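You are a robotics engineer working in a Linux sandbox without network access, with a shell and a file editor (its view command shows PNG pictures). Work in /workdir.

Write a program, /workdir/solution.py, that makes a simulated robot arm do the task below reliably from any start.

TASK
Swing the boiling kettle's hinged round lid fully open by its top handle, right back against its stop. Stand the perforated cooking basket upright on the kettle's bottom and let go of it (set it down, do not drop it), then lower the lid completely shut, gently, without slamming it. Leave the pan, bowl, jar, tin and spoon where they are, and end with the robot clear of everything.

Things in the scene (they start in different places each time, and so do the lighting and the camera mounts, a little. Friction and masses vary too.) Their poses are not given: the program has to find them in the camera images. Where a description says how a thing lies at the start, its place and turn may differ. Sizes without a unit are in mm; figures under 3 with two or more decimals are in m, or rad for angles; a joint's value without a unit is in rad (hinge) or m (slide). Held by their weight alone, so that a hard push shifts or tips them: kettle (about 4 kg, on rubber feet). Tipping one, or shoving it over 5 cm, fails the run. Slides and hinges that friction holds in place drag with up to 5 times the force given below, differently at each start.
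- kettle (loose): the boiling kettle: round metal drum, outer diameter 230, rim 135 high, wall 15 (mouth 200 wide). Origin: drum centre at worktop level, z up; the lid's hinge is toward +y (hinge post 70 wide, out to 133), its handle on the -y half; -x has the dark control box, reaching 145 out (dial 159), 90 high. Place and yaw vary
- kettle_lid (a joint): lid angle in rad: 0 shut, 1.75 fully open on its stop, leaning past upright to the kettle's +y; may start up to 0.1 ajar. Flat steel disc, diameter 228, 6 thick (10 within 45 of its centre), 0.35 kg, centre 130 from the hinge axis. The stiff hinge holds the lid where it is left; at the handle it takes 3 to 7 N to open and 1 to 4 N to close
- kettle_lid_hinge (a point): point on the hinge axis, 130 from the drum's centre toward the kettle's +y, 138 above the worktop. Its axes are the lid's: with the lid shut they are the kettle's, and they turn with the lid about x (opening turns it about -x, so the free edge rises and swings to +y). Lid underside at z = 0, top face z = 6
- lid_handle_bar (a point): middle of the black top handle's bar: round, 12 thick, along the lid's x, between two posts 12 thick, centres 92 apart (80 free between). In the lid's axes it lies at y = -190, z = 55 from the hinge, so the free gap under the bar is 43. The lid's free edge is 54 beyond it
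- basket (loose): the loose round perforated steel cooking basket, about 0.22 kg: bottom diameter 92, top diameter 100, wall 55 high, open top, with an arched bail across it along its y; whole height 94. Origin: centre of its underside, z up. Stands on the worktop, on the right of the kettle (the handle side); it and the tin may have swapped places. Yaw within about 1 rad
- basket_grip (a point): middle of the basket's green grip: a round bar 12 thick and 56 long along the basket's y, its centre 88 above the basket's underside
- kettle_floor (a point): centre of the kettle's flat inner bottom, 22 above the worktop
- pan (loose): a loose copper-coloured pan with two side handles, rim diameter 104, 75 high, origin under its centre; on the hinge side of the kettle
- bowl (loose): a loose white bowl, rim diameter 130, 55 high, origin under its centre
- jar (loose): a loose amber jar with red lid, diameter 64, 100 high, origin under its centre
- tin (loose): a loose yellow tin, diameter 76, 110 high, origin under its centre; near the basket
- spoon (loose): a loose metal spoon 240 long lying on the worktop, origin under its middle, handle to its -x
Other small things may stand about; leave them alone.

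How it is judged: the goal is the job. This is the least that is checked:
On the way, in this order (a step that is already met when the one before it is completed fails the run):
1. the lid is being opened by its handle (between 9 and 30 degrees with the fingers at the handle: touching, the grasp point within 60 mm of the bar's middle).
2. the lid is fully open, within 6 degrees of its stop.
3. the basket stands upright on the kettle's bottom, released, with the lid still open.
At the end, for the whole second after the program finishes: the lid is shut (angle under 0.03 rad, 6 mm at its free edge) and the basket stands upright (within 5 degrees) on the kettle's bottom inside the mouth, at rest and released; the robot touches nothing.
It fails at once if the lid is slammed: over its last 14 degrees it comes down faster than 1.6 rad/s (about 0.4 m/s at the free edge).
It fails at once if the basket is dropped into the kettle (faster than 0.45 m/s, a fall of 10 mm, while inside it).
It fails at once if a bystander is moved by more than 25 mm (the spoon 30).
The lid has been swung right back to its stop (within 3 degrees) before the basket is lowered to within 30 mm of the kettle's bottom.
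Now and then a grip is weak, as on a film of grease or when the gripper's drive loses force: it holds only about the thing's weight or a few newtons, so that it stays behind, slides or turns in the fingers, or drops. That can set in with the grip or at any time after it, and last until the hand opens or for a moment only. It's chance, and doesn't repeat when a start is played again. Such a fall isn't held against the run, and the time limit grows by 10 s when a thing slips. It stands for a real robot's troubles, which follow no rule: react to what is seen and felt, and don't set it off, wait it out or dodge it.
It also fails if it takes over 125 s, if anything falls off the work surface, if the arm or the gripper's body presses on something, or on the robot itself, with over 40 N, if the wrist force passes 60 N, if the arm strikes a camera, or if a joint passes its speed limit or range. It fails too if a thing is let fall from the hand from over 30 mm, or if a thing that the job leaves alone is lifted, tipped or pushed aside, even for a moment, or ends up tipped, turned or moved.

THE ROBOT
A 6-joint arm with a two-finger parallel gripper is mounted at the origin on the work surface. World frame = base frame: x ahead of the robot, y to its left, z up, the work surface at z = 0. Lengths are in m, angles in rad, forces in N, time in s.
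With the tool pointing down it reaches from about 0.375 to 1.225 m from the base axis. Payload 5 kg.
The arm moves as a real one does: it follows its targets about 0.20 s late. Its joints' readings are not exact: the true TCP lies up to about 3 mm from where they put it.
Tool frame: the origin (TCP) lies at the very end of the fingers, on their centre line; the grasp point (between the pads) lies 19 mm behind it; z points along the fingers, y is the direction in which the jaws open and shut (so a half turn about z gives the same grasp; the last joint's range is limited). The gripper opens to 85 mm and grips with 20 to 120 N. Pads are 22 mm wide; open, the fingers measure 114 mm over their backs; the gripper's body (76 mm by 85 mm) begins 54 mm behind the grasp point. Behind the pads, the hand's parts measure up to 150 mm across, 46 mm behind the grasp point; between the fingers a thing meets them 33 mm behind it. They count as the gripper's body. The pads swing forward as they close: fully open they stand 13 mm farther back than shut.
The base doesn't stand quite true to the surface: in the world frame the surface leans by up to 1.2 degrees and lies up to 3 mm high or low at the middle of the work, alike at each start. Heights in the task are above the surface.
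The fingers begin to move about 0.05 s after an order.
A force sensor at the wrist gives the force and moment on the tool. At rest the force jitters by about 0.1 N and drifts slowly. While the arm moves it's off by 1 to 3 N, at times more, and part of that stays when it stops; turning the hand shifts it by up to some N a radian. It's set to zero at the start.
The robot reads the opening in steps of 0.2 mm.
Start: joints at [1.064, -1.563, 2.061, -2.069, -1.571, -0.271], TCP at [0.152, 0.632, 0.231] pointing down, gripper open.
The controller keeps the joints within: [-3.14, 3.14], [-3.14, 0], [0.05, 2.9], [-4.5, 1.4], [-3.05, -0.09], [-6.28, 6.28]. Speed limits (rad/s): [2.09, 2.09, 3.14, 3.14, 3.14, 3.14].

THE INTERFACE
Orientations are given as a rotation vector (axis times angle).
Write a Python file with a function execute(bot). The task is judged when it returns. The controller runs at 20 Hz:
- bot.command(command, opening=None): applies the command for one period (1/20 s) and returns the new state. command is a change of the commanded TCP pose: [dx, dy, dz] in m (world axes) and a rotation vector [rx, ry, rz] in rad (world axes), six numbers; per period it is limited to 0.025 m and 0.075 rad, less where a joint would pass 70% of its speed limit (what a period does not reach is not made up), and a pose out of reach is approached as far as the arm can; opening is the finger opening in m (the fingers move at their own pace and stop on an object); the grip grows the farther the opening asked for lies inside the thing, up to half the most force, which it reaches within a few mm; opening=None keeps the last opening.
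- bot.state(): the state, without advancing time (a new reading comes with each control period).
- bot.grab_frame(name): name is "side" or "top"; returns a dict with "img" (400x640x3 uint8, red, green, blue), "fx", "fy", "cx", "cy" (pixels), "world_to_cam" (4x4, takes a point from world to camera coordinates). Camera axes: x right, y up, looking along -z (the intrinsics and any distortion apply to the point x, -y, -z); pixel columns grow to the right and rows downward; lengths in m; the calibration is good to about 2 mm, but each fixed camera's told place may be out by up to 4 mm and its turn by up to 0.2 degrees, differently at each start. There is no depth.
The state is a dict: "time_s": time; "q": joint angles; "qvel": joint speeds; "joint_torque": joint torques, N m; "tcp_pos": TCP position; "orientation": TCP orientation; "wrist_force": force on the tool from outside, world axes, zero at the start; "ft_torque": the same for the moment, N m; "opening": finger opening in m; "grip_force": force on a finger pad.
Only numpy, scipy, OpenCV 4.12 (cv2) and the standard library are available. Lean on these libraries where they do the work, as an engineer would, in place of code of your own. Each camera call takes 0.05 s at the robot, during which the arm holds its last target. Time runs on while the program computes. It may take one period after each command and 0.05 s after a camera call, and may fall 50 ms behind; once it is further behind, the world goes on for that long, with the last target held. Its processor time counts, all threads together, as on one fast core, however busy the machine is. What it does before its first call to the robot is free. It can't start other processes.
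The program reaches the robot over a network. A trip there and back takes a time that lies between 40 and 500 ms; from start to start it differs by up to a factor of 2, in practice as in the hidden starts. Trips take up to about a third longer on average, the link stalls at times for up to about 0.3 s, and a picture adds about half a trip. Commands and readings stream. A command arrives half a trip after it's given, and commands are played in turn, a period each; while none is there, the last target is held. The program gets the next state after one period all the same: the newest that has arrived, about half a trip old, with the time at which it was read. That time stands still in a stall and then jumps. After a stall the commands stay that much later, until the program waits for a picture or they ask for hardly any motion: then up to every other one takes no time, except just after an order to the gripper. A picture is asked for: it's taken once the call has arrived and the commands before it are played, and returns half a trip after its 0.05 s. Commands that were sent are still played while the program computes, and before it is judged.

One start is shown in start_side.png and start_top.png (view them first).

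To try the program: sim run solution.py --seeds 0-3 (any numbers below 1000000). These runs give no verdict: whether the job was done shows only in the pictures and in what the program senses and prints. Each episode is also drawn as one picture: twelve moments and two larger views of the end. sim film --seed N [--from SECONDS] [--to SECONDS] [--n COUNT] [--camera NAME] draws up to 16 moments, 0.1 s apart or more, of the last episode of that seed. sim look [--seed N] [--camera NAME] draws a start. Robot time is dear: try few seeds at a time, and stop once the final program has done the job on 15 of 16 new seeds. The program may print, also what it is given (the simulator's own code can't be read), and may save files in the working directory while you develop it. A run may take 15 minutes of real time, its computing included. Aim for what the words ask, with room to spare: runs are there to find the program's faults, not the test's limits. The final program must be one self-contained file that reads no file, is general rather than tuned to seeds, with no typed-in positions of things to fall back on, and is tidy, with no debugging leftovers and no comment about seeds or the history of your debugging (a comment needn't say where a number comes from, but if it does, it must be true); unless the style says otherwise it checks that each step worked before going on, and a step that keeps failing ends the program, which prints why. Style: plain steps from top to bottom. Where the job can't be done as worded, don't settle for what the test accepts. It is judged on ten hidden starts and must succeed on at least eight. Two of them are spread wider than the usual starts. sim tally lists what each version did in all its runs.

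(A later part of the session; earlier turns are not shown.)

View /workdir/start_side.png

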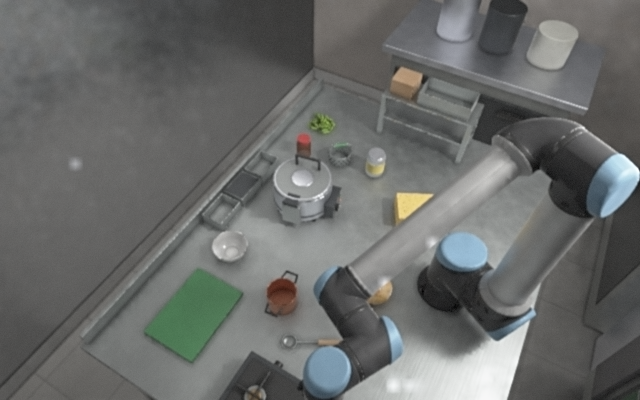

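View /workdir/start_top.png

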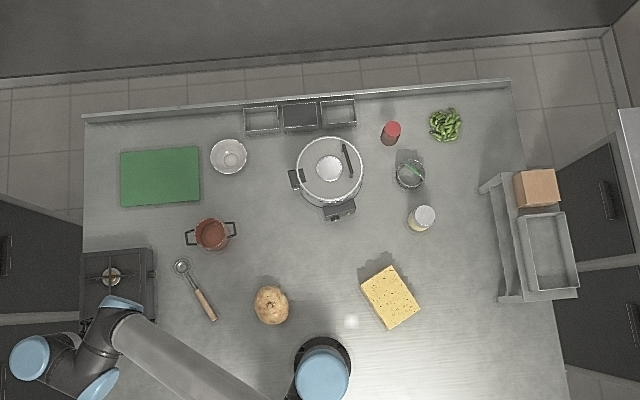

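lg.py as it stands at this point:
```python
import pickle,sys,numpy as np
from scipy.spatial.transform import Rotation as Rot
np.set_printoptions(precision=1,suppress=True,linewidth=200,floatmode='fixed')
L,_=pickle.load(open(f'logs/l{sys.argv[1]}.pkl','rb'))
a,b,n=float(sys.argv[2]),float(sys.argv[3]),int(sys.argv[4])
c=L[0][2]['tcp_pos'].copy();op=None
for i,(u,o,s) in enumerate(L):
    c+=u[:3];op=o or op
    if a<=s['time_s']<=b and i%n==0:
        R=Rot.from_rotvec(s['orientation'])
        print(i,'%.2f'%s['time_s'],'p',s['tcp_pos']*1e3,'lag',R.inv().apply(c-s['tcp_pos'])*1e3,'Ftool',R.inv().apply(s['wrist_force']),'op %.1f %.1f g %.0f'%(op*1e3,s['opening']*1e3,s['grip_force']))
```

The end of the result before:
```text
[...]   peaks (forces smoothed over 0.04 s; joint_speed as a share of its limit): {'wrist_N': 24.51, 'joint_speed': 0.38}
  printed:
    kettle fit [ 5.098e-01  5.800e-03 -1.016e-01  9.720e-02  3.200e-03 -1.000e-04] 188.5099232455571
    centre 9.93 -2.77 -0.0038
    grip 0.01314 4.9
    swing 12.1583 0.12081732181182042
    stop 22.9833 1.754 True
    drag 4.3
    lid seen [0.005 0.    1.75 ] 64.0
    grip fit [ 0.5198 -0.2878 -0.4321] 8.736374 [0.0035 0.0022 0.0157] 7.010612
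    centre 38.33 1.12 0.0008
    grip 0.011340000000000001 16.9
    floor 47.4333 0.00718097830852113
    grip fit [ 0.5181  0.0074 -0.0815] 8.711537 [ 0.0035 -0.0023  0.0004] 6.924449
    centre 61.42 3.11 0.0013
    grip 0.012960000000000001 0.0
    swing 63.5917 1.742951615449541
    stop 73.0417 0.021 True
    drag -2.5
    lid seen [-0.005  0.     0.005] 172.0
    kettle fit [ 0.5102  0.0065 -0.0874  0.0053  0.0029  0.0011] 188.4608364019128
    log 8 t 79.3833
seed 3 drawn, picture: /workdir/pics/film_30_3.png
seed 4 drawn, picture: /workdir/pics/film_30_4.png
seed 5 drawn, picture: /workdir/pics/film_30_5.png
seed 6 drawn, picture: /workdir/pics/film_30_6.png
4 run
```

```bash
cd /workdir; python3 lg.py 7 38.3 42 1; echo; python3 lg.py 9 9.5 24 6;echo; python3 lg.py 9 62 74 6; echo; python3 lg.py 8 63 74 8; python3 lg.py 8 43 48.5 3
```

View /workdir/pics/film_30_4.png

```text
717 38.31 p [ 475.0 -357.3   69.6] lag [-0.0 -0.0 -0.0] Ftool [-2.5 -0.9  0.4] op 17.3 25.2 g 0
718 38.35 p [ 475.0 -357.3   69.6] lag [-0.0 -0.0 -0.0] Ftool [-2.5 -0.9  0.5] op 16.6 24.5 g 0
719 38.40 p [ 475.0 -357.3   69.6] lag [-0.0 -0.0 -0.0] Ftool [-2.4 -0.9  0.5] op 15.9 23.8 g 0
720 38.45 p [ 475.0 -357.3   69.6] lag [ 0.0 -0.0 -0.0] Ftool [-2.4 -1.0  0.4] op 15.2 23.0 g 0
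721 38.50 p [ 475.0 -357.3   69.6] lag [-0.0 -0.0 -0.0] Ftool [-2.5 -0.9  0.3] op 14.5 22.5 g 0
722 38.55 p [ 475.0 -357.3   69.6] lag [-0.0 -0.0 -0.0] Ftool [-2.5 -1.0  0.4] op 13.8 21.8 g 0
723 38.59 p [ 475.0 -357.3   69.6] lag [-0.0 -0.0 -0.0] Ftool [-2.5 -1.0  0.3] op 13.1 21.2 g 0
724 38.64 p [ 475.0 -357.3   69.6] lag [-0.0 -0.0 -0.0] Ftool [-2.5 -1.0  0.4] op 12.4 20.5 g 0
725 38.68 p [ 475.0 -357.3   69.6] lag [ 0.0 -0.0 -0.0] Ftool [-2.4 -0.9  0.4] op 12.0 20.2 g 0
726 38.73 p [ 475.0 -357.3   69.6] lag [ 0.0 -0.0 -0.0] Ftool [-2.5 -0.9  0.5] op 12.0 19.4 g 0
727 38.78 p [ 475.0 -357.3   69.6] lag [ 0.0 -0.0 -0.0] Ftool [-2.5 -0.9  0.5] op 12.0 18.7 g 0
728 38.83 p [ 475.0 -357.3   69.6] lag [-0.0 -0.0 -0.0] Ftool [-2.4 -1.0  0.4] op 12.0 18.0 g 0
729 38.89 p [ 475.0 -357.3   69.6] lag [ 0.0 -0.0 -0.0] Ftool [-2.4 -0.9  0.4] op 12.0 16.9 g 0
730 38.93 p [ 475.0 -357.3   69.6] lag [ 0.0 -0.0 -0.0] Ftool [-2.4 -1.0  0.4] op 12.0 16.6 g 0
731 38.94 p [ 475.0 -357.3   69.6] lag [-0.0 -0.0 -0.0] Ftool [-2.3 -1.0  0.4] op 12.0 16.4 g 0
732 38.99 p [ 475.0 -357.3   69.6] lag [ 0.0 -0.0 -0.0] Ftool [-2.4 -0.9  0.4] op 12.0 15.7 g 0
733 39.04 p [ 475.0 -357.3   69.6] lag [ 0.0 -0.0 -0.0] Ftool [-2.4 -0.9  0.4] op 12.0 14.9 g 0
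734 39.17 p [ 475.0 -357.3   69.6] lag [-0.0  0.0  0.0] Ftool [-2.5 -1.0  0.4] op 12.0 13.1 g 0
735 39.19 p [ 475.0 -357.3   69.6] lag [0.0 0.0 0.0] Ftool [-2.5 -2.3 -0.2] op 12.0 12.8 g 1
736 39.24 p [ 475.0 -357.4   69.6] lag [0.0 0.0 0.0] Ftool [-2.4 -2.0  0.4] op 13.8 12.2 g 0
737 39.29 p [ 475.0 -357.4   69.6] lag [ 0.0 -0.0  0.0] Ftool [-2.4 -1.5  0.5] op 13.8 12.1 g 0
738 39.36 p [ 475.0 -357.4   69.6] lag [ 0.0 -0.1  0.0] Ftool [-2.4 -1.5  0.5] op 13.8 12.1 g 0
739 39.41 p [ 475.0 -357.4   69.6] lag [ 0.0 -0.1  0.0] Ftool [-2.4 -1.5  0.4] op 13.8 12.1 g 0
740 39.44 p [ 475.0 -357.4   69.6] lag [ 0.0 -0.2  0.0] Ftool [-2.4 -1.5  0.4] op 13.8 12.1 g 0
741 39.49 p [ 475.0 -357.4   69.6] lag [ 0.0 -0.2  0.0] Ftool [-2.4 -1.4  0.4] op 13.8 12.1 g 0
742 39.54 p [ 475.0 -357.4   69.6] lag [-0.0 -0.3  0.0] Ftool [-2.4 -1.4  0.4] op 13.8 12.1 g 0
743 39.61 p [ 475.0 -357.4   69.6] lag [ 0.0 -0.3  0.0] Ftool [-2.4 -1.5  0.4] op 13.8 12.1 g 0
744 39.66 p [ 475.0 -357.4   69.6] lag [-0.0 -0.3  0.0] Ftool [-2.4 -1.5  0.4] op 13.8 12.1 g 0
745 39.68 p [ 475.0 -357.4   69.6] lag [ 0.0 -0.3  0.0] Ftool [-2.4 -1.4  0.5] op 13.8 12.1 g 0
746 39.73 p [ 475.0 -357.4   69.6] lag [ 0.0 -0.3  0.0] Ftool [-2.4 -1.5  0.4] op 13.8 12.1 g 0
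747 39.78 p [ 475.0 -357.4   69.6] lag [ 0.0 -0.3  0.0] Ftool [-2.5 -1.4  0.5] op 10.9 12.1 g 0
748 39.86 p [ 475.0 -357.3   69.6] lag [-0.0 -0.4  0.0] Ftool [-2.5 -0.8  0.3] op 10.9 13.7 g 0
749 39.91 p [ 475.0 -357.3   69.6] lag [-0.0 -0.4 -0.0] Ftool [-2.4 -0.9  0.4] op 10.9 13.9 g 0
750 39.94 p [ 475.0 -357.3   69.6] lag [-0.0 -0.4 -0.0] Ftool [-2.4 -0.9  0.4] op 10.9 13.9 g 0
751 39.99 p [ 475.1 -357.4   69.6] lag [ 0.0 -0.3 -0.0] Ftool [-2.4 -1.0  0.4] op 46.0 13.9 g 0
752 40.04 p [ 475.1 -357.4   69.6] lag [ 0.0 -0.3 -0.0] Ftool [-2.4 -0.9  0.4] op 46.0 13.9 g 0
753 40.12 p [ 475.1 -357.5   69.6] lag [ 0.0 -0.2 -0.0] Ftool [-2.3 -0.9  0.4] op 46.0 13.9 g 0
754 40.17 p [ 475.1 -357.5   69.6] lag [ 0.0 -0.2 -0.0] Ftool [-2.4 -0.9  0.5] op 46.0 13.9 g 0
755 40.19 p [ 475.2 -357.5   69.6] lag [ 0.0 -0.1 -0.0] Ftool [-2.3 -0.9  0.4] op 46.0 13.9 g 0
756 40.19 p [ 475.2 -357.5   69.6] lag [ 0.0 -0.1 -0.0] Ftool [-2.3 -0.9  0.4] op 46.0 13.9 g 0
757 40.30 p [ 475.2 -357.6   69.6] lag [ 0.0 -0.1 -0.0] Ftool [-2.3 -0.9  0.3] op 46.0 13.9 g 0
758 40.37 p [ 475.2 -357.6   69.6] lag [ 0.0 -0.0 -0.0] Ftool [-2.6 -1.3  0.9] op 46.0 11.5 g 11
759 40.42 p [ 475.2 -357.6   69.6] lag [ 0.0 -0.0 -0.0] Ftool [-2.4 -0.2 -0.4] op 46.0 11.3 g 17
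760 40.47 p [ 475.2 -357.6   69.6] lag [ 0.0 -0.0 -0.0] Ftool [-2.4 -0.2 -0.5] op 46.0 11.3 g 17
761 40.52 p [ 475.2 -357.6   69.6] lag [ 0.0 -0.0 -0.0] Ftool [-2.4 -0.1 -0.5] op 46.0 11.3 g 17
762 40.56 p [ 475.2 -357.6   69.6] lag [-0.0 -0.0 -0.0] Ftool [-2.4 -0.8  0.5] op 46.0 13.7 g 0
763 40.58 p [ 475.2 -357.6   69.6] lag [-0.0 -0.0 -0.0] Ftool [-2.5 -1.0  0.3] op 46.0 16.0 g 0
764 40.62 p [ 475.2 -357.6   69.6] lag [ 0.0 -0.0 -0.0] Ftool [-2.4 -0.9  0.4] op 46.0 23.4 g 0
765 40.67 p [ 475.2 -357.6   69.6] lag [ 0.0 -0.0 -0.0] Ftool [-2.4 -1.0  0.4] op 46.0 30.8 g 0
766 40.74 p [ 475.2 -357.6   69.6] lag [ 0.0 -0.0 -0.0] Ftool [-2.3 -0.9  0.3] op 46.0 40.7 g 0
767 40.79 p [ 475.2 -357.6   69.6] lag [-0.0  0.0 -0.0] Ftool [-2.4 -0.9  0.3] op 46.0 45.7 g 0
768 40.87 p [ 475.2 -357.6   69.6] lag [-0.7 -0.0 -2.6] Ftool [-2.4 -0.9  0.4] op 46.0 46.1 g 0
769 40.92 p [ 475.2 -357.6   69.6] lag [-2.0 -0.0 -7.9] Ftool [-2.4 -1.0  0.3] op 46.0 46.1 g 0
770 40.96 p [ 475.2 -357.6   69.6] lag [ -4.0  -0.0 -15.9] Ftool [-2.5 -1.0  0.4] op 46.0 46.1 g 0
771 41.01 p [ 475.2 -357.6   69.6] lag [ -6.8  -0.0 -26.4] Ftool [-2.4 -1.0  0.3] op 46.0 46.1 g 0
772 41.06 p [ 475.2 -357.6   69.6] lag [-10.1  -0.0 -39.7] Ftool [-2.5 -0.9  0.4] op 46.0 46.1 g 0
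773 41.11 p [ 475.2 -357.6   69.6] lag [-14.2  -0.0 -55.5] Ftool [-2.5 -0.9  0.3] op 46.0 46.1 g 0
774 41.16 p [ 475.2 -357.6   69.6] lag [-18.9  -0.0 -74.0] Ftool [-2.5 -0.9  0.3] op 46.0 46.1 g 0
775 41.23 p [ 475.2 -357.6   69.6] lag [-23.6  -0.0 -92.5] Ftool [-2.5 -1.0  0.3] op 46.0 46.1 g 0
776 41.27 p [ 475.2 -357.6   69.7] lag [ -28.3   -0.0 -110.9] Ftool [-2.4 -1.2  0.7] op 46.0 46.1 g 0
777 41.32 p [ 475.2 -357.5   70.4] lag [ -32.9   -0.1 -128.8] Ftool [-2.6 -1.0  1.2] op 46.0 46.1 g 0
778 41.37 p [ 475.1 -357.5   72.4] lag [ -37.1   -0.1 -145.4] Ftool [-2.5 -1.7  1.1] op 46.0 46.1 g 0
779 41.42 p [ 475.1 -357.4   76.1] lag [ -40.9   -0.1 -160.2] Ftool [-2.1 -0.9  1.5] op 46.0 46.1 g 0
780 41.45 p [ 475.1 -357.4   79.8] lag [ -44.7   -0.1 -175.1] Ftool [-2.3 -1.2  1.8] op 46.0 46.1 g 0
781 41.50 p [ 475.1 -357.5   87.3] lag [ -47.6    0.1 -186.4] Ftool [-1.7 -0.8  2.0] op 46.0 46.1 g 0
782 41.55 p [ 475.2 -357.6   97.3] lag [ -49.9    0.3 -195.2] Ftool [-1.9 -1.0  1.5] op 46.0 46.1 g 0
783 41.62 p [ 475.4 -358.0  114.4] lag [ -50.4    0.6 -197.1] Ftool [-1.5 -0.1  2.0] op 46.0 46.1 g 0
784 41.67 p [ 475.5 -358.3  129.8] lag [ -51.4    1.0 -200.8] Ftool [-1.7  1.1  0.4] op 46.0 46.1 g 0
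785 41.73 p [ 475.8 -358.7  149.4] lag [ -51.2    1.3 -200.2] Ftool [-2.2  1.3  1.3] op 46.0 46.1 g 0
786 41.77 p [ 475.9 -358.9  167.2] lag [ -51.6    1.6 -201.5] Ftool [-1.2 -0.3 -0.5] op 46.0 46.1 g 0
787 41.82 p [ 476.0 -359.1  182.4] lag [ -52.5    1.7 -205.3] Ftool [-2.6  0.9  0.5] op 46.0 46.1 g 0
788 41.85 p [ 476.1 -359.2  194.8] lag [ -53.5    1.8 -209.2] Ftool [-2.4  0.5 -0.3] op 46.0 46.1 g 0
789 41.90 p [ 476.1 -359.3  213.5] lag [ -54.6    2.7 -203.6] Ftool [-2.8 -1.0 -0.8] op 46.0 46.1 g 0
790 41.96 p [ 476.2 -359.4  235.6] lag [ -56.4    4.4 -191.7] Ftool [-2.7 -0.7 -0.6] op 46.0 46.1 g 0

168 9.57 p [448.1 -58.6 180.5] lag [-0.0 -0.0 -0.0] Ftool [ 0.0  0.8 -0.4] op 20.1 25.2 g 0
174 9.80 p [448.1 -58.5 180.5] lag [ 0.0 -0.3 -0.3] Ftool [ 0.1 -2.6  0.1] op 24.6 22.3 g 2
180 10.11 p [448.0 -58.1 180.7] lag [ 0.0 -3.7 -2.3] Ftool [ 0.6 -4.8  3.3] op 24.6 18.7 g 3
186 10.47 p [448.0 -58.3 182.1] lag [ 0.0 -3.5 -1.8] Ftool [-0.3  1.1 -0.1] op 24.6 24.7 g 0
192 10.78 p [448.0 -57.5 185.3] lag [-0.0 -0.6 -0.3] Ftool [-0.1  0.8  0.0] op 13.0 24.7 g 0
198 11.07 p [448.0 -57.6 185.8] lag [-0.0 -0.3  0.1] Ftool [0.6 8.4 0.4] op 13.0 13.1 g 4
204 11.37 p [448.0 -57.6 185.8] lag [-0.0 -0.3  0.1] Ftool [0.8 8.2 0.5] op 13.0 13.1 g 4
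210 11.68 p [448.0 -57.6 185.8] lag [-0.0 -0.3  0.1] Ftool [0.8 8.4 0.5] op 13.0 13.1 g 4
216 11.96 p [448.0 -57.6 185.8] lag [-0.0 -0.2  0.1] Ftool [0.8 8.3 0.6] op 13.0 13.1 g 4
222 12.28 p [448.0 -57.6 185.8] lag [-0.0 -0.6 -0.1] Ftool [0.8 8.3 0.5] op 13.0 13.1 g 4
228 12.54 p [448.0 -57.6 185.8] lag [-0.0 -5.8 -2.6] Ftool [0.8 8.3 0.6] op 13.0 13.1 g 4
234 12.86 p [448.0 -57.3 187.1] lag [ -0.0 -16.2  -7.0] Ftool [0.5 8.7 0.5] op 13.0 13.1 g 4
240 13.12 p [447.9 -55.8 192.5] lag [ -0.0 -28.4 -11.3] Ftool [ 0.9  8.8 -0.3] op 13.0 13.1 g 4
246 13.48 p [447.6 -50.7 207.6] lag [ -0.1 -36.3 -13.4] Ftool [ 2.6  9.3 -0.7] op 13.0 13.1 g 4
252 13.78 p [447.1 -42.4 225.6] lag [ -0.2 -44.4 -15.2] Ftool [ 2.2  9.9 -3.6] op 13.0 13.1 g 4
258 14.08 p [446.2 -29.8 246.0] lag [ -0.3 -51.5 -16.5] Ftool [ 0.7  9.9 -3.5] op 13.0 13.1 g 5
264 14.36 p [444.9 -13.4 265.6] lag [ -0.3 -58.3 -17.6] Ftool [ 0.9 11.2 -4.9] op 13.0 13.1 g 5
270 14.64 p [443.3   8.5 285.0] lag [ -0.3 -61.4 -17.9] Ftool [-0.3 12.1 -6.6] op 13.0 13.1 g 5
276 14.93 p [441.3  35.2 301.6] lag [ -0.3 -60.7 -17.7] Ftool [-1.2 12.1 -7.6] op 13.0 13.1 g 5
282 15.24 p [439.1  65.8 314.0] lag [ -0.5 -55.4 -16.6] Ftool [ -1.7  12.6 -10.0] op 13.0 13.1 g 6
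288 15.57 p [437.5  89.6 319.9] lag [ -0.7 -54.3 -15.7] Ftool [ -1.4  13.8 -11.8] op 13.0 13.1 g 6
294 15.88 p [435.5 117.4 321.9] lag [ -0.8 -44.1 -13.9] Ftool [ -0.4  13.0 -12.1] op 13.0 13.1 g 6
300 16.14 p [433.8 138.3 320.5] lag [ -0.7 -34.2 -11.6] Ftool [ -0.8  11.8 -10.9] op 13.0 13.1 g 6
306 16.47 p [432.2 158.7 316.8] lag [ -0.6 -17.9  -6.6] Ftool [-0.9 10.4 -9.1] op 13.0 13.1 g 5
312 16.73 p [431.4 169.8 313.8] lag [-0.6 -7.2 -2.4] Ftool [-0.8 10.0 -8.4] op 13.0 13.1 g 5
318 17.08 p [430.9 176.1 311.8] lag [-0.6 -1.2  0.4] Ftool [-1.3  9.5 -8.6] op 13.0 13.1 g 5
324 17.38 p [430.8 176.6 311.6] lag [-0.6 -0.7  0.7] Ftool [-1.0  9.5 -7.8] op 13.0 13.1 g 5
330 17.60 p [430.8 176.7 311.6] lag [-0.6 -2.0  0.0] Ftool [-0.9  9.5 -7.9] op 13.0 13.1 g 4
336 17.98 p [430.8 177.2 311.4] lag [-0.5 -1.7  0.2] Ftool [-1.2  9.5 -7.7] op 13.0 13.1 g 4
342 18.27 p [430.7 178.0 311.1] lag [-0.6 -2.1  0.0] Ftool [-1.0  9.6 -8.0] op 13.0 13.1 g 5
348 18.57 p [430.6 178.8 310.8] lag [-0.5 -1.9  0.1] Ftool [-1.2  9.7 -7.9] op 13.0 13.1 g 5
354 18.88 p [430.6 179.6 310.6] lag [-0.5 -2.1  0.0] Ftool [-1.1  9.4 -7.9] op 13.0 13.1 g 5
360 19.15 p [430.5 180.2 310.3] lag [-0.5 -2.0  0.0] Ftool [-1.4  9.4 -7.9] op 13.0 13.1 g 5
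366 19.45 p [430.5 181.0 310.0] lag [-0.5 -2.1 -0.0] Ftool [-1.7  9.7 -8.0] op 13.0 13.1 g 5
372 19.77 p [430.4 181.8 309.7] lag [-0.5 -2.1 -0.0] Ftool [-1.6  9.9 -7.9] op 13.0 13.1 g 5
378 20.07 p [430.3 182.6 309.4] lag [-0.5 -2.1 -0.0] Ftool [-1.7  9.4 -8.2] op 13.0 13.1 g 5
384 20.38 p [430.3 183.4 309.1] lag [-0.5 -2.1 -0.1] Ftool [-1.5  9.2 -7.3] op 13.0 13.1 g 4
390 20.68 p [430.2 184.2 308.7] lag [-0.5 -2.2 -0.1] Ftool [-1.6  9.3 -7.5] op 13.0 13.1 g 4
396 20.98 p [430.1 185.0 308.4] lag [-0.5 -2.2 -0.1] Ftool [-1.4  9.1 -7.5] op 13.0 13.1 g 4
402 21.27 p [430.1 185.9 308.0] lag [-0.5 -2.2 -0.1] Ftool [-1.5  9.2 -7.6] op 13.0 13.1 g 4
408 21.57 p [430.0 186.7 307.7] lag [-0.5 -2.2 -0.2] Ftool [-1.7  9.2 -7.6] op 13.0 13.1 g 4
414 21.87 p [429.9 187.6 307.3] lag [-0.5 -2.2 -0.2] Ftool [-1.5  9.4 -7.5] op 13.0 13.1 g 4
420 22.18 p [429.8 188.5 306.9] lag [-0.5 -2.3 -0.2] Ftool [-1.8  9.3 -7.5] op 13.0 13.1 g 4
426 22.48 p [429.8 189.4 306.5] lag [-0.5 -2.3 -0.2] Ftool [-1.9  9.3 -7.8] op 13.0 13.1 g 4
432 22.73 p [429.7 190.1 306.2] lag [-0.5 -2.4 -0.2] Ftool [-1.8 11.1 -6.6] op 13.0 13.1 g 5
438 23.07 p [429.7 191.1 305.8] lag [-0.5 -0.5  0.7] Ftool [-1.5 12.6 -5.8] op 46.0 13.1 g 6
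444 23.38 p [429.3 191.4 305.0] lag [-0.1  0.3  0.3] Ftool [0.3 0.4 0.5] op 46.0 23.9 g 0
450 23.67 p [429.2 190.9 305.0] lag [ 0.3  0.1 -7.5] Ftool [0.2 0.4 0.5] op 46.0 46.1 g 0
456 23.98 p [429.1 191.2 305.2] lag [  0.7   0.2 -52.9] Ftool [0.1 0.5 0.7] op 46.0 46.1 g 0

1176 62.23 p [429.6 190.0 307.5] lag [ 0.0  0.0 -0.0] Ftool [0.2 0.6 0.2] op 13.0 13.0 g 0
1182 62.52 p [429.6 190.0 307.5] lag [-0.0  0.0 -0.0] Ftool [0.3 0.5 0.1] op 13.0 13.0 g 0
1188 62.83 p [429.6 190.0 307.5] lag [-0.0  1.5  0.7] Ftool [0.3 0.6 0.2] op 13.0 13.0 g 0
1194 63.12 p [429.6 189.9 307.5] lag [0.0 8.8 4.5] Ftool [-0.0  0.4 -0.0] op 13.0 13.0 g 0
1200 63.43 p [429.9 186.7 308.8] lag [-0.0 18.9 10.4] Ftool [ 0.4 -4.2 -4.8] op 13.0 13.0 g 2
1206 63.71 p [430.5 178.0 311.8] lag [ 0.0 28.8 17.0] Ftool [ 0.9 -4.1 -4.5] op 13.0 13.0 g 2
1212 64.02 p [431.7 161.6 316.1] lag [ 0.1 36.0 22.5] Ftool [ 0.9 -3.5 -3.4] op 13.0 13.0 g 2
1218 64.28 p [433.2 142.3 319.3] lag [ 0.1 43.7 29.1] Ftool [ 1.3 -4.1 -3.4] op 13.0 13.0 g 2
1224 64.62 p [435.4 111.9 320.0] lag [ 0.2 44.8 30.0] Ftool [ 1.0 -2.9 -3.2] op 13.0 13.0 g 2
1230 64.85 p [437.1  89.6 317.3] lag [ 0.3 52.0 37.2] Ftool [-0.3 -2.6 -3.2] op 13.0 13.0 g 2
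1236 65.16 p [439.4  58.1 308.5] lag [ 0.3 51.3 36.7] Ftool [-0.6 -2.7 -3.5] op 13.0 13.0 g 2
1242 65.45 p [441.7  29.7 294.8] lag [ 0.2 49.7 35.3] Ftool [-0.9 -2.8 -3.5] op 13.0 13.0 g 1
1248 65.83 p [444.0  -0.5 272.3] lag [ 0.1 41.0 27.3] Ftool [-0.5 -2.3 -2.1] op 13.0 13.0 g 1
1254 66.09 p [445.4 -18.1 253.6] lag [ 0.0 37.5 24.5] Ftool [-1.4 -1.2 -1.9] op 13.0 13.0 g 1
1260 66.43 p [446.6 -34.1 230.4] lag [ 0.1 27.6 16.8] Ftool [-1.7 -2.3 -1.0] op 13.0 13.0 g 1
1266 66.73 p [447.2 -43.1 212.6] lag [ 0.1 18.6 10.6] Ftool [-2.8 -2.8 -2.3] op 13.0 13.0 g 1
1272 67.03 p [447.5 -48.2 199.3] lag [0.1 8.5 4.4] Ftool [-2.7 -2.5 -1.4] op 13.0 13.0 g 1
1278 67.33 p [447.7 -50.5 192.1] lag [0.2 1.9 0.8] Ftool [-3.1 -2.7 -1.1] op 13.0 13.0 g 1
1284 67.46 p [447.7 -50.9 190.8] lag [0.2 0.6 0.1] Ftool [-2.9 -2.3 -1.2] op 13.0 13.0 g 1
1290 67.91 p [447.7 -51.1 190.2] lag [ 0.1  0.1 -0.1] Ftool [-3.1 -2.6 -1.1] op 13.0 13.0 g 1
1296 68.18 p [447.7 -51.1 190.2] lag [0.1 1.4 0.6] Ftool [-3.1 -2.5 -1.2] op 13.0 13.0 g 1
1302 68.53 p [447.7 -51.3 189.4] lag [0.2 1.1 0.4] Ftool [-3.1 -2.5 -0.8] op 13.0 13.0 g 1
1308 68.83 p [447.8 -51.5 188.8] lag [0.1 1.3 0.5] Ftool [-2.8 -2.6 -1.0] op 13.0 13.0 g 1
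1314 69.12 p [447.8 -51.7 188.1] lag [0.1 1.2 0.5] Ftool [-2.7 -2.7 -1.2] op 13.0 13.0 g 2
1320 69.41 p [447.8 -51.8 187.5] lag [0.1 1.3 0.5] Ftool [-2.7 -2.6 -1.1] op 13.0 13.0 g 1
1326 69.72 p [447.8 -52.0 186.7] lag [0.2 1.1 0.4] Ftool [-2.9 -2.7 -0.9] op 13.0 13.0 g 1
1332 70.03 p [447.8 -52.2 186.0] lag [0.1 1.2 0.5] Ftool [-2.8 -2.7 -0.9] op 13.0 13.0 g 1
1338 70.31 p [447.8 -52.4 185.3] lag [0.2 1.3 0.5] Ftool [-2.7 -2.7 -1.1] op 13.0 13.0 g 2
1344 70.62 p [447.8 -52.6 184.5] lag [0.2 1.2 0.5] Ftool [-2.8 -2.6 -0.9] op 13.0 13.0 g 1
1350 70.92 p [447.9 -52.7 183.8] lag [0.2 1.2 0.5] Ftool [-2.7 -2.6 -0.8] op 13.0 13.0 g 2
1356 71.20 p [447.9 -52.9 183.2] lag [0.2 1.2 0.5] Ftool [-3.1 -2.8 -1.0] op 13.0 13.0 g 2
1362 71.53 p [447.9 -53.1 182.4] lag [0.2 1.2 0.4] Ftool [-3.1 -2.5 -0.9] op 13.0 13.0 g 1
1368 71.79 p [447.9 -53.2 181.8] lag [0.1 1.2 0.4] Ftool [-2.8 -2.5 -0.7] op 13.0 13.0 g 2
1374 72.09 p [447.9 -53.4 181.0] lag [0.2 1.2 0.5] Ftool [-3.1 -2.6 -1.0] op 13.0 13.0 g 1
1380 72.42 p [447.9 -53.5 180.6] lag [0.1 1.2 0.5] Ftool [-4.0 -7.1 -3.6] op 13.0 13.0 g 4
1386 72.70 p [448.0 -53.6 180.3] lag [ 0.0 -0.4 -0.3] Ftool [ -8.3 -21.9 -11.2] op 46.0 13.0 g 11
1392 73.03 p [448.1 -53.6 180.5] lag [-0.0 -0.2 -0.1] Ftool [ 0.2  0.3 -0.4] op 46.0 41.2 g 0
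1398 73.28 p [448.1 -53.6 180.7] lag [  0.6  -0.1 -18.9] Ftool [ 0.2  0.5 -0.3] op 46.0 46.1 g 0
1404 73.63 p [448.3 -56.2 182.9] lag [  0.4  -0.0 -63.8] Ftool [ 0.4 -0.0  0.4] op 46.0 46.1 g 0
1410 73.92 p [451.0 -81.2 203.4] lag [ -0.8  -5.7 -48.8] Ftool [-0.6  0.9 -0.0] op 46.0 46.1 g 0

1192 63.30 p [537.0 210.9 306.4] lag [ 0.0  0.0 -0.0] Ftool [1.2 1.6 1.3] op 13.0 13.0 g 0
1200 63.70 p [537.0 210.9 306.4] lag [0.0 0.1 0.0] Ftool [1.3 1.6 1.2] op 13.0 13.0 g 0
1208 64.08 p [537.0 210.9 306.4] lag [0.0 7.1 3.6] Ftool [1.3 1.6 1.3] op 13.0 13.0 g 0
1216 64.49 p [536.6 206.5 308.2] lag [-0.0 20.2 11.2] Ftool [ 1.4 -3.1 -2.3] op 13.0 13.0 g 2
1224 64.91 p [535.0 190.4 313.6] lag [-0.0 31.0 18.7] Ftool [ 3.2 -3.1 -2.7] op 13.0 13.0 g 2
1232 65.22 p [532.9 170.5 318.0] lag [ 0.0 44.4 29.8] Ftool [ 2.6 -3.0 -2.0] op 13.0 13.0 g 2
1240 65.67 p [529.0 132.5 320.3] lag [ 0.1 47.3 32.6] Ftool [ 2.2 -2.3 -2.4] op 13.0 13.0 g 2
1248 66.10 p [524.8  91.4 313.6] lag [ 0.1 48.2 33.7] Ftool [ 3.0 -1.8 -2.2] op 13.0 13.0 g 2
1256 66.46 p [521.1  55.8 299.1] lag [ 0.2 49.7 35.4] Ftool [ 3.0 -2.1 -2.5] op 13.0 13.0 g 2
1264 66.89 p [517.6  20.4 274.3] lag [ 0.1 43.6 29.7] Ftool [ 2.1 -1.2 -2.8] op 13.0 13.0 g 1
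1272 67.29 p [515.0  -4.8 246.4] lag [ 0.1 35.3 22.6] Ftool [ 1.6 -1.3 -2.4] op 13.0 13.0 g 1
1280 67.69 p [513.3 -20.6 220.1] lag [ 0.1 23.7 13.9] Ftool [ 0.6 -1.9 -0.1] op 13.0 13.0 g 2
1288 68.03 p [512.5 -28.0 202.9] lag [ 0.2 11.9  6.2] Ftool [-0.3 -3.0 -0.7] op 13.0 13.0 g 2
1296 68.48 p [512.1 -31.8 191.3] lag [0.2 1.1 0.3] Ftool [-1.4 -2.4  0.0] op 13.0 13.0 g 2
1304 68.88 p [512.1 -32.1 190.2] lag [ 0.2  0.1 -0.2] Ftool [-1.5 -2.7 -0.3] op 13.0 13.0 g 2
1312 69.26 p [512.1 -32.1 190.2] lag [0.2 1.4 0.5] Ftool [-1.5 -2.7 -0.4] op 13.0 13.0 g 2
1320 69.70 p [512.0 -32.4 189.1] lag [0.2 1.2 0.4] Ftool [-1.9 -2.9 -0.2] op 13.0 13.0 g 2
1328 70.01 p [512.0 -32.5 188.7] lag [0.2 1.3 0.5] Ftool [-1.6 -2.9 -0.4] op 13.0 13.0 g 2
1336 70.50 p [512.0 -32.9 187.5] lag [0.2 1.3 0.4] Ftool [-1.6 -2.6 -0.7] op 13.0 13.0 g 2
1344 70.90 p [511.9 -33.1 186.6] lag [0.2 1.2 0.4] Ftool [-2.1 -2.5 -0.7] op 13.0 13.0 g 2
1352 71.29 p [511.9 -33.3 185.6] lag [0.2 1.2 0.4] Ftool [-2.0 -2.8 -0.7] op 13.0 13.0 g 2
1360 71.64 p [511.9 -33.5 184.8] lag [0.2 1.2 0.4] Ftool [-1.9 -2.7 -0.6] op 13.0 13.0 g 2
1368 72.08 p [511.9 -33.8 183.8] lag [0.2 1.2 0.4] Ftool [-2.1 -2.6 -0.9] op 13.0 13.0 g 2
1376 72.42 p [511.8 -34.0 182.9] lag [0.2 1.2 0.4] Ftool [-2.2 -2.7 -0.7] op 13.0 13.0 g 2
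1384 72.81 p [511.8 -34.2 182.2] lag [0.2 1.2 0.4] Ftool [-1.9 -2.6 -0.9] op 13.0 13.0 g 2
1392 73.26 p [512.0 -34.4 181.5] lag [ 0.1 -0.2 -0.3] Ftool [ -7.3 -15.9  -8.5] op 46.0 13.0 g 8
1400 73.67 p [512.0 -34.5 181.5] lag [-0.0 -0.2 -0.1] Ftool [ 1.1  0.4 -0.9] op 46.0 35.1 g 0
810 43.07 p [516.8  10.3 163.4] lag [12.5  0.2 49.3] Ftool [3.2 1.5 1.3] op 10.9 11.3 g 17
813 43.21 p [516.7  10.3 144.4] lag [ 9.2  0.1 36.2] Ftool [3.0 1.4 2.0] op 10.9 11.3 g 17
816 43.38 p [516.5  10.4 127.5] lag [ 6.0 -0.1 23.6] Ftool [3.6 0.0 2.5] op 10.9 11.3 g 17
819 43.52 p [516.4  10.4 118.8] lag [ 4.3 -0.2 16.7] Ftool [3.8 0.6 2.4] op 10.9 11.3 g 17
822 43.59 p [516.5  10.4 115.6] lag [ 3.5 -0.1 13.5] Ftool [3.6 0.7 1.8] op 10.9 11.3 g 17
825 43.81 p [516.4  10.4 107.5] lag [ 1.5 -0.2  5.7] Ftool [3.2 0.6 1.7] op 10.9 11.3 g 17
828 43.95 p [516.4  10.5 103.9] lag [ 0.6 -0.2  2.2] Ftool [3.8 1.1 1.7] op 10.9 11.3 g 17
831 44.12 p [516.4  10.5 102.0] lag [ 0.2 -0.2  0.4] Ftool [3.5 0.6 1.8] op 10.9 11.3 g 17
834 44.26 p [516.4  10.5 101.6] lag [ 0.0 -0.2 -0.0] Ftool [3.5 0.7 1.7] op 10.9 11.3 g 17
837 44.41 p [516.4  10.4 101.5] lag [ 0.1 -0.1  0.3] Ftool [3.7 0.7 1.7] op 10.9 11.3 g 17
840 44.54 p [516.4  10.5 101.5] lag [ 0.4 -0.1  1.4] Ftool [3.6 0.8 1.7] op 10.9 11.3 g 17
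843 44.73 p [516.4  10.5 101.5] lag [ 0.4 -0.1  1.5] Ftool [3.7 0.9 1.7] op 10.9 11.3 g 17
846 44.86 p [516.5  10.4 101.4] lag [ 0.4 -0.1  1.4] Ftool [3.6 0.7 1.7] op 10.9 11.3 g 17
849 45.02 p [516.5  10.4 100.7] lag [ 0.3 -0.1  1.2] Ftool [3.7 0.8 1.7] op 10.9 11.3 g 17
852 45.17 p [516.4  10.5 100.0] lag [ 0.4 -0.2  1.3] Ftool [3.5 0.8 1.6] op 10.9 11.3 g 17
855 45.32 p [516.4  10.5  99.9] lag [ 0.4 -0.2  1.4] Ftool [3.6 0.7 1.5] op 10.9 11.3 g 17
858 45.46 p [516.5  10.4  99.6] lag [ 0.4 -0.1  1.3] Ftool [3.4 0.5 1.6] op 10.9 11.3 g 17
861 45.62 p [516.4  10.4  98.9] lag [ 0.4 -0.1  1.2] Ftool [3.4 0.7 1.5] op 10.9 11.3 g 17
864 45.77 p [516.4  10.5  98.5] lag [ 0.4 -0.2  1.4] Ftool [3.4 0.7 1.5] op 10.9 11.3 g 17
867 45.92 p [516.4  10.4  98.2] lag [ 0.4 -0.1  1.4] Ftool [3.5 0.6 1.6] op 10.9 11.3 g 17
870 46.08 p [516.5  10.4  97.8] lag [ 0.4 -0.1  1.3] Ftool [3.5 0.8 1.6] op 10.9 11.3 g 17
873 46.22 p [516.4  10.5  97.2] lag [ 0.4 -0.1  1.3] Ftool [3.6 0.7 1.6] op 10.9 11.3 g 17
876 46.36 p [516.4  10.5  96.9] lag [ 0.4 -0.1  1.4] Ftool [3.6 1.0 1.6] op 10.9 11.3 g 17
879 46.52 p [516.4  10.4  96.6] lag [ 0.4 -0.1  1.3] Ftool [3.6 0.9 1.6] op 10.9 11.3 g 17
882 46.67 p [516.4  10.4  96.2] lag [ 0.4 -0.1  1.3] Ftool [3.6 0.9 1.6] op 10.9 11.3 g 17
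885 46.82 p [516.4  10.4  95.8] lag [ 0.4 -0.1  1.3] Ftool [3.7 0.8 1.5] op 10.9 11.3 g 17
888 46.89 p [516.4  10.5  95.5] lag [ 0.4 -0.1  1.3] Ftool [3.7 0.7 1.7] op 10.9 11.3 g 17
891 47.12 p [516.4  10.5  94.9] lag [ 0.4 -0.1  1.3] Ftool [3.8 0.8 1.8] op 10.9 11.3 g 17
894 47.27 p [516.5  10.4  94.6] lag [ 0.4 -0.1  1.4] Ftool [3.7 0.9 1.2] op 10.9 11.3 g 17
897 47.38 p [516.5  10.4  94.4] lag [ 0.4 -0.0  1.4] Ftool [ 2.5  1.5 -2.0] op 10.9 11.3 g 17
900 47.52 p [516.8  10.3  94.3] lag [-0.1  0.2 -0.1] Ftool [ 1.0  2.6 -7.4] op 46.0 11.3 g 18
903 47.69 p [517.3  10.2  94.1] lag [-0.2  0.7 -0.3] Ftool [ -1.4   3.7 -15.8] op 46.0 11.3 g 18
906 47.80 p [517.5  10.1  94.0] lag [-0.3  0.9 -0.3] Ftool [ -2.4   4.2 -19.4] op 46.0 11.3 g 19
909 47.93 p [517.5  10.1  94.1] lag [-0.3  0.9 -0.2] Ftool [ 3.5  0.2 -1.1] op 46.0 12.6 g 0
912 48.17 p [516.6  10.4  94.3] lag [-0.0  0.0 -0.1] Ftool [ 3.1  0.8 -0.4] op 46.0 45.7 g 0
915 48.30 p [516.6  10.4  94.4] lag [ -4.2   0.0 -16.5] Ftool [ 3.1  0.9 -0.4] op 46.0 46.1 g 0
918 48.47 p [516.6  10.4  94.4] lag [-14.7  -0.0 -57.7] Ftool [ 3.0  0.8 -0.4] op 46.0 46.1 g 0
```

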